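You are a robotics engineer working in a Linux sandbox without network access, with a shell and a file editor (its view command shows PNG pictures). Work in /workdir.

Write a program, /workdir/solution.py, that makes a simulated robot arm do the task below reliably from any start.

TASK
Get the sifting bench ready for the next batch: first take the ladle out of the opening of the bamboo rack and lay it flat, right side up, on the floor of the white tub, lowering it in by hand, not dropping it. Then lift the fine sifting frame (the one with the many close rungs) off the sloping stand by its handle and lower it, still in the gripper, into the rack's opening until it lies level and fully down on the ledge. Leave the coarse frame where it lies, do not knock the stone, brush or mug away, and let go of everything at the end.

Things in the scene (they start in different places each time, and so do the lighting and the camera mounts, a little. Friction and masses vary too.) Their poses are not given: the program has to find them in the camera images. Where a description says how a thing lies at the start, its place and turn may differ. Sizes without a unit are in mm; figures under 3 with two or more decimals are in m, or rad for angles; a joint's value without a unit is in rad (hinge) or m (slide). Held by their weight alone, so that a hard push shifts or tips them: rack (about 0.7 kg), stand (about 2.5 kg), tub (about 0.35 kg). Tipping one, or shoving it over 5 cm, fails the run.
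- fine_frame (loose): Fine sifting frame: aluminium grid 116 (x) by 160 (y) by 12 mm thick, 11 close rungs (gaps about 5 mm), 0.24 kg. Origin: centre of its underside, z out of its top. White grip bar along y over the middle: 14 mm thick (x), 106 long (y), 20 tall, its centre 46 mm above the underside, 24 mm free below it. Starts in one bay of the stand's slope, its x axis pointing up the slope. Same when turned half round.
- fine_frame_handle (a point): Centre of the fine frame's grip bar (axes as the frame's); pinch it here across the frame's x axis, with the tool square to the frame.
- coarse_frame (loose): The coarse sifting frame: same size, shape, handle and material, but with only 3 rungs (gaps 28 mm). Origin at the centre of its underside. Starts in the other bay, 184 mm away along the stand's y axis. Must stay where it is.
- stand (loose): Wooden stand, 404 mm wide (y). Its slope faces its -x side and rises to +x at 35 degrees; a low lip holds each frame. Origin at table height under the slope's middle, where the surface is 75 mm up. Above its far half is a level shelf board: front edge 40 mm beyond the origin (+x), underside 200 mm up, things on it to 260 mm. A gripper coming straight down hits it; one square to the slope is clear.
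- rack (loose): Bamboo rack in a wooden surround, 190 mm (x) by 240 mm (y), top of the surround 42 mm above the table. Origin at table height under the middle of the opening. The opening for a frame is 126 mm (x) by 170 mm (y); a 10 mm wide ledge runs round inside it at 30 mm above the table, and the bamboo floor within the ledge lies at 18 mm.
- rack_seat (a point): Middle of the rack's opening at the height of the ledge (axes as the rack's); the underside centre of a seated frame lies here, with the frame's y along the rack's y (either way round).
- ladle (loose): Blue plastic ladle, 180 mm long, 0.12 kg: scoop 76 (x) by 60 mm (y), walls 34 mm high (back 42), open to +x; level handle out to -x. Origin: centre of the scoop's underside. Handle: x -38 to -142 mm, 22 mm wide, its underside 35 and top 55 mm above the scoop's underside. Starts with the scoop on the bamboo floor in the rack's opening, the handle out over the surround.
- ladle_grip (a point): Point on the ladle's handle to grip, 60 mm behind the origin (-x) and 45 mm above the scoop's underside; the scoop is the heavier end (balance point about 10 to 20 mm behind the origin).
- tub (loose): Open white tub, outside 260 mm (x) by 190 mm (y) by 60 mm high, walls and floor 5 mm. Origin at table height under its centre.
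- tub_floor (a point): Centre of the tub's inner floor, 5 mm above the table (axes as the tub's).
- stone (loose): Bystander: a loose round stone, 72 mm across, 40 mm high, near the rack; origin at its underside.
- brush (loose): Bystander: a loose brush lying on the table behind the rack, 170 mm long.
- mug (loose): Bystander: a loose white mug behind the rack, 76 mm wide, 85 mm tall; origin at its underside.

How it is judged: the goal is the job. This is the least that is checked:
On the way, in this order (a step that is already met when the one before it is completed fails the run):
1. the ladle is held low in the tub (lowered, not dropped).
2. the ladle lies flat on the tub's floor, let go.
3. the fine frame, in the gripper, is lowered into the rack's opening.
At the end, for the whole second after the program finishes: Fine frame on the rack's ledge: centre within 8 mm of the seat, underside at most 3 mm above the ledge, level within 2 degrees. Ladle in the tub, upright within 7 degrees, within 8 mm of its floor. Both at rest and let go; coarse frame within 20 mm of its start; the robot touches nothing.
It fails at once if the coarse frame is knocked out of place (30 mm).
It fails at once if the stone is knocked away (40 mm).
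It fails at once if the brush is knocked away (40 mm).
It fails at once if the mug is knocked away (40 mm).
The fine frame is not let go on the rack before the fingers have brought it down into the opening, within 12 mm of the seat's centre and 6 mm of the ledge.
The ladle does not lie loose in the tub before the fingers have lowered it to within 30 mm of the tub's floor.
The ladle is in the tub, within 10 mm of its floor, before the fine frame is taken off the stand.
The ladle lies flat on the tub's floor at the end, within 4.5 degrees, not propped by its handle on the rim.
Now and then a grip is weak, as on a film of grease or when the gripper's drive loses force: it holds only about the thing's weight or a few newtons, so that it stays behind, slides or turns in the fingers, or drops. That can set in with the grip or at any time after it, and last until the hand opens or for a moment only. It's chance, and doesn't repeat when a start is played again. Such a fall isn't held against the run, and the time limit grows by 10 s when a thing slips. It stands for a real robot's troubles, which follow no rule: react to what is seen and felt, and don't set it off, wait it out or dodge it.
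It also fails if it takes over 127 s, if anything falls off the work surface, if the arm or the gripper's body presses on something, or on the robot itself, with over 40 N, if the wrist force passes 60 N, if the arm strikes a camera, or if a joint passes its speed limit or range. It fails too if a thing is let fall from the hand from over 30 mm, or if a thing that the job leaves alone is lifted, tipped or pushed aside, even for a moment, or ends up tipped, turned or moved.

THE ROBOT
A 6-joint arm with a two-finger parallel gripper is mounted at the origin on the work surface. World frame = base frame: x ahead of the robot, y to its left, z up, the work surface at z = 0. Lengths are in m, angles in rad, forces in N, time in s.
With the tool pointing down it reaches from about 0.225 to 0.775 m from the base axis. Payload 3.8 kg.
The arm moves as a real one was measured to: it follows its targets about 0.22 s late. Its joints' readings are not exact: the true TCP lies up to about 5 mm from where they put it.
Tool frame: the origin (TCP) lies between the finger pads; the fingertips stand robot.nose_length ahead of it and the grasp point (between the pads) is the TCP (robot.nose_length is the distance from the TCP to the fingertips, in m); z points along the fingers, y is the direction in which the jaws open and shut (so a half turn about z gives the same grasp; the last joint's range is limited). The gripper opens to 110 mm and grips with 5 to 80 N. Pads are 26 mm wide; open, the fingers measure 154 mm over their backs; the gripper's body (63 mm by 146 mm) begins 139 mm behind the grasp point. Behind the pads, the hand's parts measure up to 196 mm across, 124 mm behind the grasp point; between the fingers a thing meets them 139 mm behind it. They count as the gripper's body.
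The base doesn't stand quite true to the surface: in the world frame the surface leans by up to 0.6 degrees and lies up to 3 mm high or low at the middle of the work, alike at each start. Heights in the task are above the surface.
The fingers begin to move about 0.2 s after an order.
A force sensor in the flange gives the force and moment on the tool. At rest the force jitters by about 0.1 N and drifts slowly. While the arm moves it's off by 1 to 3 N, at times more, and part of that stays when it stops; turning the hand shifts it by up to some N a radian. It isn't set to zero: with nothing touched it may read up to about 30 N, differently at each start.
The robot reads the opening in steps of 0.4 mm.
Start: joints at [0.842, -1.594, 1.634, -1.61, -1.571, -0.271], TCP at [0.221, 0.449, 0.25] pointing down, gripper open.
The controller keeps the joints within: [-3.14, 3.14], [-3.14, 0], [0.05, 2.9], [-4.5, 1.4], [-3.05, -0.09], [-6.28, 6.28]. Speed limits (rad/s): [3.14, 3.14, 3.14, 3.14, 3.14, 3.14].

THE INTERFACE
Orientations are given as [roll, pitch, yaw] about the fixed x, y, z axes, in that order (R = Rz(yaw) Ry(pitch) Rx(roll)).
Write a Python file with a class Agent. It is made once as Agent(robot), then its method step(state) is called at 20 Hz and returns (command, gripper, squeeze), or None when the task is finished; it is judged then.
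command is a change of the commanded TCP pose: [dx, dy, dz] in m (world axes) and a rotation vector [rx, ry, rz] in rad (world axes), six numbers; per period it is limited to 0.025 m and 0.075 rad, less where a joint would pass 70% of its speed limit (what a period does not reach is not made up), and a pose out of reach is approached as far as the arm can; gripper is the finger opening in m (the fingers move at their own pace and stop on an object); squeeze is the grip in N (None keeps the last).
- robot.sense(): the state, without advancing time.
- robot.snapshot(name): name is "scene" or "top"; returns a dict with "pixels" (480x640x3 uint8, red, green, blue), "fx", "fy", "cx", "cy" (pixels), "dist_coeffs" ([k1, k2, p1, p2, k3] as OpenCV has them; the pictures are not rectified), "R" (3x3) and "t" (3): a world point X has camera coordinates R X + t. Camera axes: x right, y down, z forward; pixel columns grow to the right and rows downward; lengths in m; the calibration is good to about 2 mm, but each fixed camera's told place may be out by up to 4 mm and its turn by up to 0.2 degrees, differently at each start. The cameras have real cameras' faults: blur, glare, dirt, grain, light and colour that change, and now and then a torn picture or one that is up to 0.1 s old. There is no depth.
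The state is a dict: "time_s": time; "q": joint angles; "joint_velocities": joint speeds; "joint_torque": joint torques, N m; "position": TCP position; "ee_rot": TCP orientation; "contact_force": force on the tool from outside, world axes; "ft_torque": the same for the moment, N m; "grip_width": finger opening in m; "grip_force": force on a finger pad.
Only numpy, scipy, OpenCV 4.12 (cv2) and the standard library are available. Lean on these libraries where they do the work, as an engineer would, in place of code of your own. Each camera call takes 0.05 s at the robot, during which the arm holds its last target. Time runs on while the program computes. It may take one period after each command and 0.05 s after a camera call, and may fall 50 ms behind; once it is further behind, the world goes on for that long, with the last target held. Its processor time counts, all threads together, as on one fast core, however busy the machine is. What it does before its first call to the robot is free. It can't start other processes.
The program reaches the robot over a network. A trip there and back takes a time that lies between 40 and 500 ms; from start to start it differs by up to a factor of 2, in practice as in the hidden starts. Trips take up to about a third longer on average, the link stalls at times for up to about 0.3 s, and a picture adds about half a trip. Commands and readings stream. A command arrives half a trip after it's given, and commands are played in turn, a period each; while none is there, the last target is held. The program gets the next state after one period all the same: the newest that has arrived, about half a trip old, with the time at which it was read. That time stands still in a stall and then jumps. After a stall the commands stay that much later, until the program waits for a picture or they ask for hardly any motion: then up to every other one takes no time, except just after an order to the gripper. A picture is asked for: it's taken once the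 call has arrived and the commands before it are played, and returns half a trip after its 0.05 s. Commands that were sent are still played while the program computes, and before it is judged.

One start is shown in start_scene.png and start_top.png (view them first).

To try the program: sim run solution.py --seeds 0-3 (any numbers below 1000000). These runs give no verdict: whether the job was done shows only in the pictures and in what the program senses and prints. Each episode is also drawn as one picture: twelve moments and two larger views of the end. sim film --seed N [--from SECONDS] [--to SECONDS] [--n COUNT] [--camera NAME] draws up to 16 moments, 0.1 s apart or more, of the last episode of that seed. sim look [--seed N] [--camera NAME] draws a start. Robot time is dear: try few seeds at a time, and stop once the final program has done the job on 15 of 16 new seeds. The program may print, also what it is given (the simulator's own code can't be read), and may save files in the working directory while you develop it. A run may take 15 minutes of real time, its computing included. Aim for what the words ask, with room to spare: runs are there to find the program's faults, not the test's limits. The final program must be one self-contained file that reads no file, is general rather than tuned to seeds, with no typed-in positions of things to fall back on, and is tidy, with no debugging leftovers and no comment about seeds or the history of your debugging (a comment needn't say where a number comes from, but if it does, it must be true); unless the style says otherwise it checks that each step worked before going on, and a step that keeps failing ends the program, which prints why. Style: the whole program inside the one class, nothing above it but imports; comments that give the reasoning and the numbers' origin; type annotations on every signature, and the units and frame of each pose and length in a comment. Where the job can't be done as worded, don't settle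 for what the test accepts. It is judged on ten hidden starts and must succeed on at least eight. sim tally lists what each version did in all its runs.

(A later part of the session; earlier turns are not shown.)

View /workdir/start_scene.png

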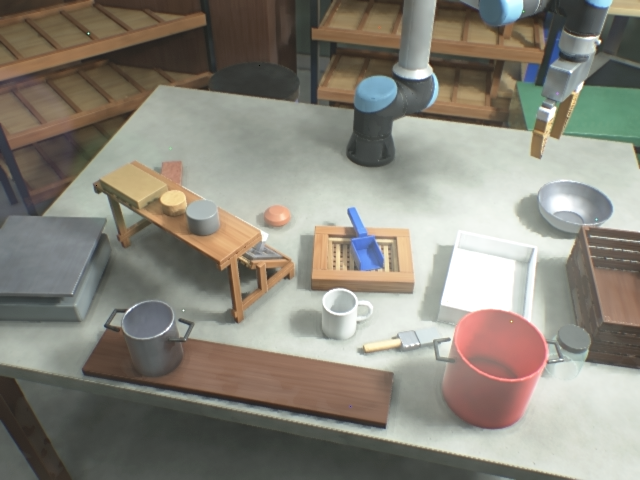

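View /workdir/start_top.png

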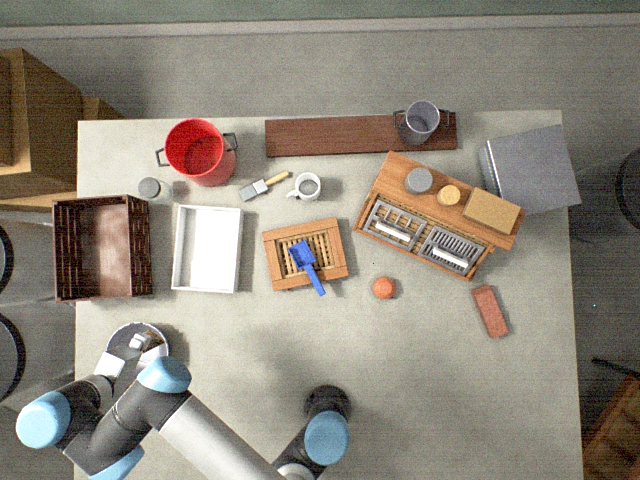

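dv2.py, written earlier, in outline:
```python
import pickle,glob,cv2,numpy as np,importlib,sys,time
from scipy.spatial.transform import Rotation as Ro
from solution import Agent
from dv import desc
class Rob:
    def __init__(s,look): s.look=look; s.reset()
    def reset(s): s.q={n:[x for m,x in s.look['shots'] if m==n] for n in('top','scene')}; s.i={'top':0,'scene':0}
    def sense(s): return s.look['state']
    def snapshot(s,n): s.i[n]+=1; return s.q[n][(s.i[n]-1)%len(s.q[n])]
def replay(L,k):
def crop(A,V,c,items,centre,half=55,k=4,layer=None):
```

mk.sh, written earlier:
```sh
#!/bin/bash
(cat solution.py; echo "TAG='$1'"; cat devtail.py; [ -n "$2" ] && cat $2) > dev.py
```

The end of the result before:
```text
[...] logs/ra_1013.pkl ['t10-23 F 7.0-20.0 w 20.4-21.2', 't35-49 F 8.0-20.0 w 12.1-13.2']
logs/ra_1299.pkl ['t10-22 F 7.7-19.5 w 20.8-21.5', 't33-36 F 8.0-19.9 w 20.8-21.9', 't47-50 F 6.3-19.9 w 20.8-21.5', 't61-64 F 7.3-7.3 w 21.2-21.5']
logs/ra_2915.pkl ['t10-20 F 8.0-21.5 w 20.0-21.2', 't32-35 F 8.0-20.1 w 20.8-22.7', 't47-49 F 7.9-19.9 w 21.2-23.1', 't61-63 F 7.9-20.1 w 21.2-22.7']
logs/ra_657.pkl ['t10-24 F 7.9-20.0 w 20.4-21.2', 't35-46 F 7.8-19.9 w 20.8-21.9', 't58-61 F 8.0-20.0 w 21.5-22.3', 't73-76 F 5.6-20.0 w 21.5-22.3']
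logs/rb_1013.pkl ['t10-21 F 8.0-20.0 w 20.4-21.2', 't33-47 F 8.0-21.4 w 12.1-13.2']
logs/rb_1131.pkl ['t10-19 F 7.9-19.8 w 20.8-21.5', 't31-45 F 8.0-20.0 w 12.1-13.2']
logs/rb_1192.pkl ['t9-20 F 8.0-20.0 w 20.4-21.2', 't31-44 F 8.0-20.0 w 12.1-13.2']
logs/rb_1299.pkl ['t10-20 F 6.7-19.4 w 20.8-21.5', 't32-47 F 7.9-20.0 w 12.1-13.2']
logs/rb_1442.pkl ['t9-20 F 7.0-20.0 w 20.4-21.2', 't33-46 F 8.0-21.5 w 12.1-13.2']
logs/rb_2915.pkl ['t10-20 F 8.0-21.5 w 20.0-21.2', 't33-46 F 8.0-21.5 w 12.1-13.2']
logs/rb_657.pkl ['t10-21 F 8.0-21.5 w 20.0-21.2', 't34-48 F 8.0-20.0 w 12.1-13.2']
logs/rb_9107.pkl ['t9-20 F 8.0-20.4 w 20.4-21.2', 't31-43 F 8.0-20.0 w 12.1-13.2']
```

```bash
cd /workdir; cat > inj.py <<'E'

_Dev = Agent
class Agent(_Dev):
    # (thickness, trigger(target xyz, agent), opening, ticks)
    def step(self,state):
        out=super().step(state)
        if out is None or not self.looks: return out
        key=int(abs(self.looks[0]['shots'][0][1]['t'][2])*1e5)%10000
        th,trig,op,ticks=SC[key]
        if not hasattr(self,'left') and self.held_width==th and trig(self.target[:3,3],self):
            self.left=ticks; self.say('INJECT',self.target[:3,3].round(3))
        if getattr(self,'left',0)>0:
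            self.left-=1
            if self.opening>0: self.left=0
            else: return out[0],op,out[2]
        return out
E
cat > sc1.py <<'E'
SC={1299:(.022,lambda p,a:True,.0222,200),
2915:(.022,lambda p,a:p[2]>.17,.0218,6),
1013:(.022,lambda p,a:p[1]>.22,.026,12),
657:(.022,lambda p,a:p[2]>.185 and p[1]>.10,.026,12),
1192:(.014,lambda p,a:True,.0145,45),
9107:(.014,lambda p,a:(np.linalg.inv(a.stand)@(*p,1))[0]<-.075,.018,12),
1442:(.014,lambda p,a:p[1]>-.14,.018,12),
1131:(.014,lambda p,a:p[1]>a.rack[1,3]-.05,.018,12)}
E
cat sc1.py inj.py > x.py; ./mk.sh c x.py; time sim run dev.py --seeds 2-9 | grep -v align
```

```text
seed 2: ran (69.49 s, 3.27 s of it while the program computed)
  peaks (forces smoothed over 0.04 s; joint_speed as a share of its limit): {'wrist_N': 18.49, 'joint_speed': 0.61}
  printed:
    Ladle: the grip was too weak.
    Done: the ladle lies in the tub and the fine frame on the ledge.
    rc_1299
    9.6 INJECT [0.42  0.154 0.072]
    11.8 held ladle [-2.7, 7.6, -19.0, 0.0, -1.8, -0.0] 0.55
    17.8 ladle in tub frame [1.2, -265.0, 18.1, 0.1, -2.2, -28.9] 0.53
    25.1 held ladle [2.0, 6.2, 0.8, 0.0, -2.4, 0.0] 0.53
    28.7 held ladle [-0.1, 4.5, -2.7, -0.0, 1.7, 0.0] 0.41
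    34.3 felt: stop above lowest 0.1 dF 11.4
    41.0 ladle in tub frame [59.6, 0.6, 4.8, -0.2, -1.4, -1.3] 0.5
    54.8 held frame False [5.7, -1.2, 54.2, -0.0, 0.0, 0.0] 0.5
    60.7 felt: stop above lowest 0.3 dF 15.7
    62.4 held frame True [0.6, -0.1, 29.1, -1.3, 0.7, 0.0] 0.52
    67.8 frame in rack frame [1.0, 0.1, 29.8, -0.3, 0.4, -0.2] 0.55
seed 3: ran (54.61 s, 2.52 s of it while the program computed)
  peaks (forces smoothed over 0.04 s; joint_speed as a share of its limit): {'wrist_N': 18.71, 'joint_speed': 0.48}
  printed:
    Done: the ladle lies in the tub and the fine frame on the ledge.
    rc_2915
    11.9 held ladle [-0.8, -0.2, -3.0, -0.0, -3.7, 0.0] 0.59
    12.5 INJECT [0.425 0.03  0.171]
    16.2 held ladle [-38.1, 4.7, -29.2, -0.0, 33.2, 0.0] 0.01
    20.3 felt: stop above lowest 7.4 dF 3.7
    26.5 ladle in tub frame [49.8, -1.0, 6.2, -0.0, -1.9, -0.4] 0.45
    40.0 held frame False [2.2, 0.6, 55.2, 0.0, 0.0, -0.0] 0.45
    45.5 felt: stop above lowest 2.2 dF 15.8
    47.2 held frame True [1.6, -0.0, 31.0, -0.2, 0.1, 0.0] 0.52
    52.9 frame in rack frame [1.2, 0.0, 29.9, 0.4, -0.4, 1.1] 0.52
seed 4: ran (24.46 s, 2.17 s of it while the program computed)
  peaks (forces smoothed over 0.04 s; joint_speed as a share of its limit): {'wrist_N': 2.13, 'joint_speed': 0.29}
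  printed:
    Ladle: it slipped out of the fingers.
    Stopped: the ladle has fallen over.
    rc_1013
    12.2 held ladle [0.5, 1.4, 0.2, 0.0, -1.6, -0.0] 0.56
    13.5 INJECT [0.459 0.23  0.19 ]
    22.3 ladle in tub frame [-2.7, -135.8, 33.2, -90.1, -0.8, 14.8] 0.3
seed 5: ran (22.98 s, 2.2 s of it while the program computed)
  peaks (forces smoothed over 0.04 s; joint_speed as a share of its limit): {'wrist_N': 2.0, 'joint_speed': 0.34}
  printed:
    Ladle: it slipped out of the fingers.
    Stopped: the ladle has fallen over.
    rc_657
    12.5 held ladle [1.9, 0.4, 4.8, -0.0, -0.3, 0.0] 0.5
    13.7 INJECT [0.452 0.109 0.19 ]
    20.9 ladle in tub frame [28.8, -247.9, 52.8, 88.6, 1.5, -12.4] 0.27
seed 6: ran (75.93 s, 2.7 s of it while the program computed)
  peaks (forces smoothed over 0.04 s; joint_speed as a share of its limit): {'wrist_N': 18.17, 'joint_speed': 0.61}
  printed:
    Fine frame: the grip was too weak.
    Fine frame: it slipped out of the fingers.
    Done: the ladle lies in the tub and the fine frame on the ledge.
    rc_1192
    11.0 held ladle [0.0, 0.9, 0.9, 0.0, -0.1, 0.0] 0.51
    14.4 held ladle [-4.6, 2.8, -3.1, -0.0, -0.5, 0.0] 0.43
    19.5 felt: stop above lowest 3.1 dF 9.5
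    24.9 ladle in tub frame [58.4, -0.3, 4.9, -0.1, -1.1, 0.2] 0.47
    30.8 INJECT [ 0.597 -0.203  0.113]
    38.8 frame in rack frame [93.1, -326.4, 75.0, 0.0, -35.0, -19.6] 0.51
    50.6 frame in rack frame [92.9, -326.4, 75.0, 0.0, -35.0, -19.7] 0.5
    62.8 held frame False [0.4, -1.4, 55.1, 0.0, 0.0, 0.0] 0.43
    67.9 felt: stop above lowest 3.7 dF 20.0
    69.3 held frame True [1.1, 0.2, 31.5, 0.1, -0.3, -0.0] 0.45
    74.3 frame in rack frame [0.0, 1.5, 30.7, -0.2, -0.2, 0.0] 0.52
seed 7: ran (41.34 s, 3.6 s of it while the program computed)
  peaks (forces smoothed over 0.04 s; joint_speed as a share of its limit): {'wrist_N': 8.99, 'joint_speed': 0.52}
  printed:
    Fine frame: it slipped out of the fingers.
    Stopped: the fine frame cannot be found.
    rc_9107
    10.6 held ladle [0.4, 0.6, -1.7, -0.0, 1.0, -0.0] 0.55
    14.4 held ladle [-1.8, 5.9, -3.9, 0.0, 1.2, 0.0] 0.47
    19.6 felt: stop above lowest 3.0 dF 7.2
    25.4 ladle in tub frame [58.7, -1.4, 5.1, -0.2, -1.4, 0.1] 0.43
    32.8 INJECT [ 0.491 -0.167  0.138]
seed 8: ran (82.75 s, 4.68 s of it while the program computed)
  peaks (forces smoothed over 0.04 s; joint_speed as a share of its limit): {'wrist_N': 16.65, 'joint_speed': 0.56}
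  printed:
    Fine frame: it slipped out of the fingers.
    Fine frame: it slipped out of the fingers.
    Done: the ladle lies in the tub and the fine frame on the ledge.
    rc_1442
    11.4 held ladle [0.2, 2.5, -0.7, 0.0, -0.2, -0.0] 0.52
    15.3 held ladle [-0.0, 3.0, -2.2, -0.0, -2.0, 0.0] 0.48
    20.4 felt: stop above lowest 3.1 dF 8.7
    27.0 ladle in tub frame [59.5, 1.6, 3.7, -0.4, -1.2, -0.1] 0.45
    35.1 INJECT [ 0.49  -0.14   0.127]
    41.9 frame in rack frame [-6.4, -222.3, 19.6, -16.2, -0.3, -28.5] 0.31
    55.3 frame in rack frame [-1.1, -214.7, -1.3, -0.5, 0.3, -22.9] 0.34
    67.5 held frame False [3.1, -0.9, 54.3, 0.0, 0.0, -0.0] 0.39
    73.2 felt: stop above lowest 1.2 dF 17.1
    74.7 held frame True [0.4, -1.1, 30.4, -0.3, 0.5, 0.0] 0.48
    81.0 frame in rack frame [-0.1, -0.1, 29.6, 0.0, -0.0, -0.3] 0.47
seed 9: ran (75.24 s, 3.66 s of it while the program computed)
  peaks (forces smoothed over 0.04 s; joint_speed as a share of its limit): {'wrist_N': 23.3, 'joint_speed': 0.64}
  printed:
    Fine frame: it slipped out of the fingers.
    Fine frame: it caught on the surround.
    Done: the ladle lies in the tub and the fine frame on the ledge.
    rc_1131
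    12.1 held ladle [0.8, 3.9, -0.1, -0.0, -2.0, 0.0] 0.5
    15.9 held ladle [3.8, 3.2, 3.3, 0.0, -0.6, 0.0] 0.41
    19.5 felt: stop above lowest 6.5 dF 10.1
    25.4 ladle in tub frame [53.1, 0.5, 6.0, 0.1, -1.2, -2.5] 0.35
    35.0 INJECT [0.466 0.011 0.126]
    41.4 frame in rack frame [-2.0, -37.7, 37.9, -3.1, -1.6, 0.3] 0.38
    52.7 held frame False [8.0, 0.3, 56.7, 0.0, 0.0, 0.0] 0.43
    55.9 felt: stop above lowest 14.0 dF 2.9
    57.4 held frame True [-4.2, 2.3, 38.9, 1.2, 3.2, 0.1] 0.44
    61.7 held frame False [0.4, 0.3, 57.2, 0.0, 0.0, -0.0] 0.4
    66.4 felt: stop above lowest 6.0 dF 16.7
    68.0 held frame True [2.1, 1.3, 31.4, 1.3, 0.4, 0.0] 0.44
    73.6 frame in rack frame [-1.5, 1.0, 31.0, 0.9, -0.6, 0.2] 0.45
seed 2 drawn, picture: /workdir/pics/film_27_2.png
seed 3 drawn, picture: /workdir/pics/film_27_3.png
seed 4 drawn, picture: /workdir/pics/film_27_4.png
seed 5 drawn, picture: /workdir/pics/film_27_5.png
seed 6 drawn, picture: /workdir/pics/film_27_6.png
seed 7 drawn, picture: /workdir/pics/film_27_7.png
seed 8 drawn, picture: /workdir/pics/film_27_8.png
seed 9 drawn, picture: /workdir/pics/film_27_9.png
8 run

real	2m8.168s
user	0m0.023s
sys	0m0.010s
```

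```bash
cd /workdir; sim tally | tail -3; cat > t11.py <<'E'
from dv2 import *
ims=[]
for a in sys.argv[1:]:
    n,k=a.split(':');k=int(k)
    L=load(n);A,V=replay(L,k)
    fs=[(m,r) for m,r in L['looks'][k]['fits'] if m in('LADLE','FRAME')]
    m,(T,q)=max(fs,key=lambda r:r[1][1]);print(a,[(desc(r[0]),round(r[1],2)) for m,r in fs])
    ims.append(np.hstack([crop(A,V,c,[(getattr(A,m),T)],T[:3,3],half=58) for c in (0,1)]))
if len(ims)%2: ims.append(ims[0]*0)
cv2.imwrite('a.png',np.vstack([np.hstack(ims[i:i+2]) for i in range(0,len(ims),2)]))
E
python3 t11.py rc_1013:2 rc_657:2 rc_2915:2 rc_9107:4 rc_1442:4 rc_1442:5 rc_1131:4 rc_1131:5
```

View /workdir/a.png

```text
version 4, dev.py: 8 runs, on seeds 2-9; peak wrist force 20 N, highest fall 0 mm, largest shift of a thing to be left alone 0 mm
version 5, dev.py: 8 runs, on seeds 2-9; peak wrist force 23 N, highest fall 79 mm, largest shift of a thing to be left alone 2 mm
The program as it stands hasn't run.
rc_1013:2 [([544.6, 287.6, 26.5, -0.4, -14.5, 4.9], 0.25), ([542.7, 303.7, 51.7, 90.7, -9.1, -9.5], 0.06), ([543.5, 264.6, 33.2, -90.1, -0.8, 14.1], 0.3), ([541.2, 279.1, 62.5, 179.7, 7.2, -1.9], 0.19)]
rc_657:2 [([497.7, 91.9, 35.7, 0.6, -15.6, -4.3], 0.17), ([507.6, 113.8, 52.8, 88.6, 1.5, -16.0], 0.27), ([527.0, 81.0, 78.5, -92.1, -14.0, 13.1], -0.18), ([501.3, 96.6, 55.8, 179.5, 27.1, -1.6], 0.14)]
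rc_2915:2 [([468.9, 420.7, 101.1, -0.0, 19.4, 2.0], -0.07), ([469.2, 418.7, 107.7, -0.0, 33.2, 2.0], 0.01), ([469.6, 418.5, 108.1, -0.0, 33.0, 2.0], -0.05), ([464.4, 419.2, 111.3, -0.0, 49.4, 2.0], -0.19)]
rc_9107:4 [([435.3, 92.4, 24.2, 1.2, 6.3, -7.2], 0.23), ([564.0, -195.9, 75.0, 0.0, -35.0, -22.4], 0.25), ([810.5, 558.1, 20.4, -35.3, -14.8, 9.6], 0.13), ([802.9, 546.7, 28.0, -34.4, -6.6, -7.2], 0.13), ([769.4, 548.6, 44.7, -35.7, 33.7, -8.6], 0.12), ([803.3, 562.4, 38.4, 26.7, -5.4, -16.2], 0.15), ([801.3, 542.5, 30.4, -25.9, -0.7, 4.0], 0.11), ([770.7, 548.4, 44.7, -35.9, 33.1, -9.2], 0.12)]
rc_1442:4 [([474.9, 56.0, 27.5, 1.9, -1.4, 6.4], 0.25), ([656.2, -207.2, 75.0, 0.0, -35.0, -22.3], 0.28), ([490.1, -161.5, 19.6, -18.3, -3.6, -20.9], 0.31), ([488.9, -161.0, 20.9, -15.5, 0.0, -22.0], 0.3), ([487.9, -160.5, 19.9, -13.6, 3.3, -22.6], 0.3), ([490.3, -161.6, 20.8, -16.9, -3.6, -21.1], 0.31), ([489.2, -160.8, 19.6, -16.2, -0.3, -21.8], 0.31), ([487.9, -160.5, 19.9, -13.4, 3.2, -22.8], 0.3)]
rc_1442:5 [([474.1, 56.2, 27.1, 1.7, -1.4, 6.5], 0.25), ([656.4, -207.0, 75.0, 0.0, -35.0, -22.2], 0.28), ([495.6, -153.6, -1.6, -0.9, -3.6, -15.7], 0.33), ([493.7, -152.5, -1.3, -0.5, 0.3, -16.1], 0.34), ([492.2, -153.3, 0.9, -3.3, 3.5, -16.7], 0.3), ([493.9, -152.7, 20.8, -21.2, -3.5, -16.1], 0.31), ([492.8, -147.5, 45.6, 2.7, 0.1, -16.2], 0.32), ([491.4, -152.1, 19.5, -20.2, 3.2, -17.9], 0.29)]
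rc_1131:4 [([450.5, 47.0, 36.8, -7.2, -0.5, -1.5], 0.3), ([548.1, -364.9, 75.0, 0.0, -35.0, -24.4], 0.24), ([450.6, 25.7, 32.3, 0.1, -8.0, -1.6], 0.34), ([448.0, 25.4, 32.0, -0.7, -2.9, -2.1], 0.37), ([445.6, 25.0, 31.3, -2.0, 3.7, -2.3], 0.3), ([450.6, 24.1, 38.4, -2.6, -4.2, -1.7], 0.36), ([449.6, 23.8, 37.9, -3.1, -1.6, -2.7], 0.38), ([447.0, 24.3, 37.8, -2.8, 3.7, -3.0], 0.35)]
rc_1131:5 [([461.7, 61.2, 56.7, 0.0, 0.0, -3.1], 0.43)]
```

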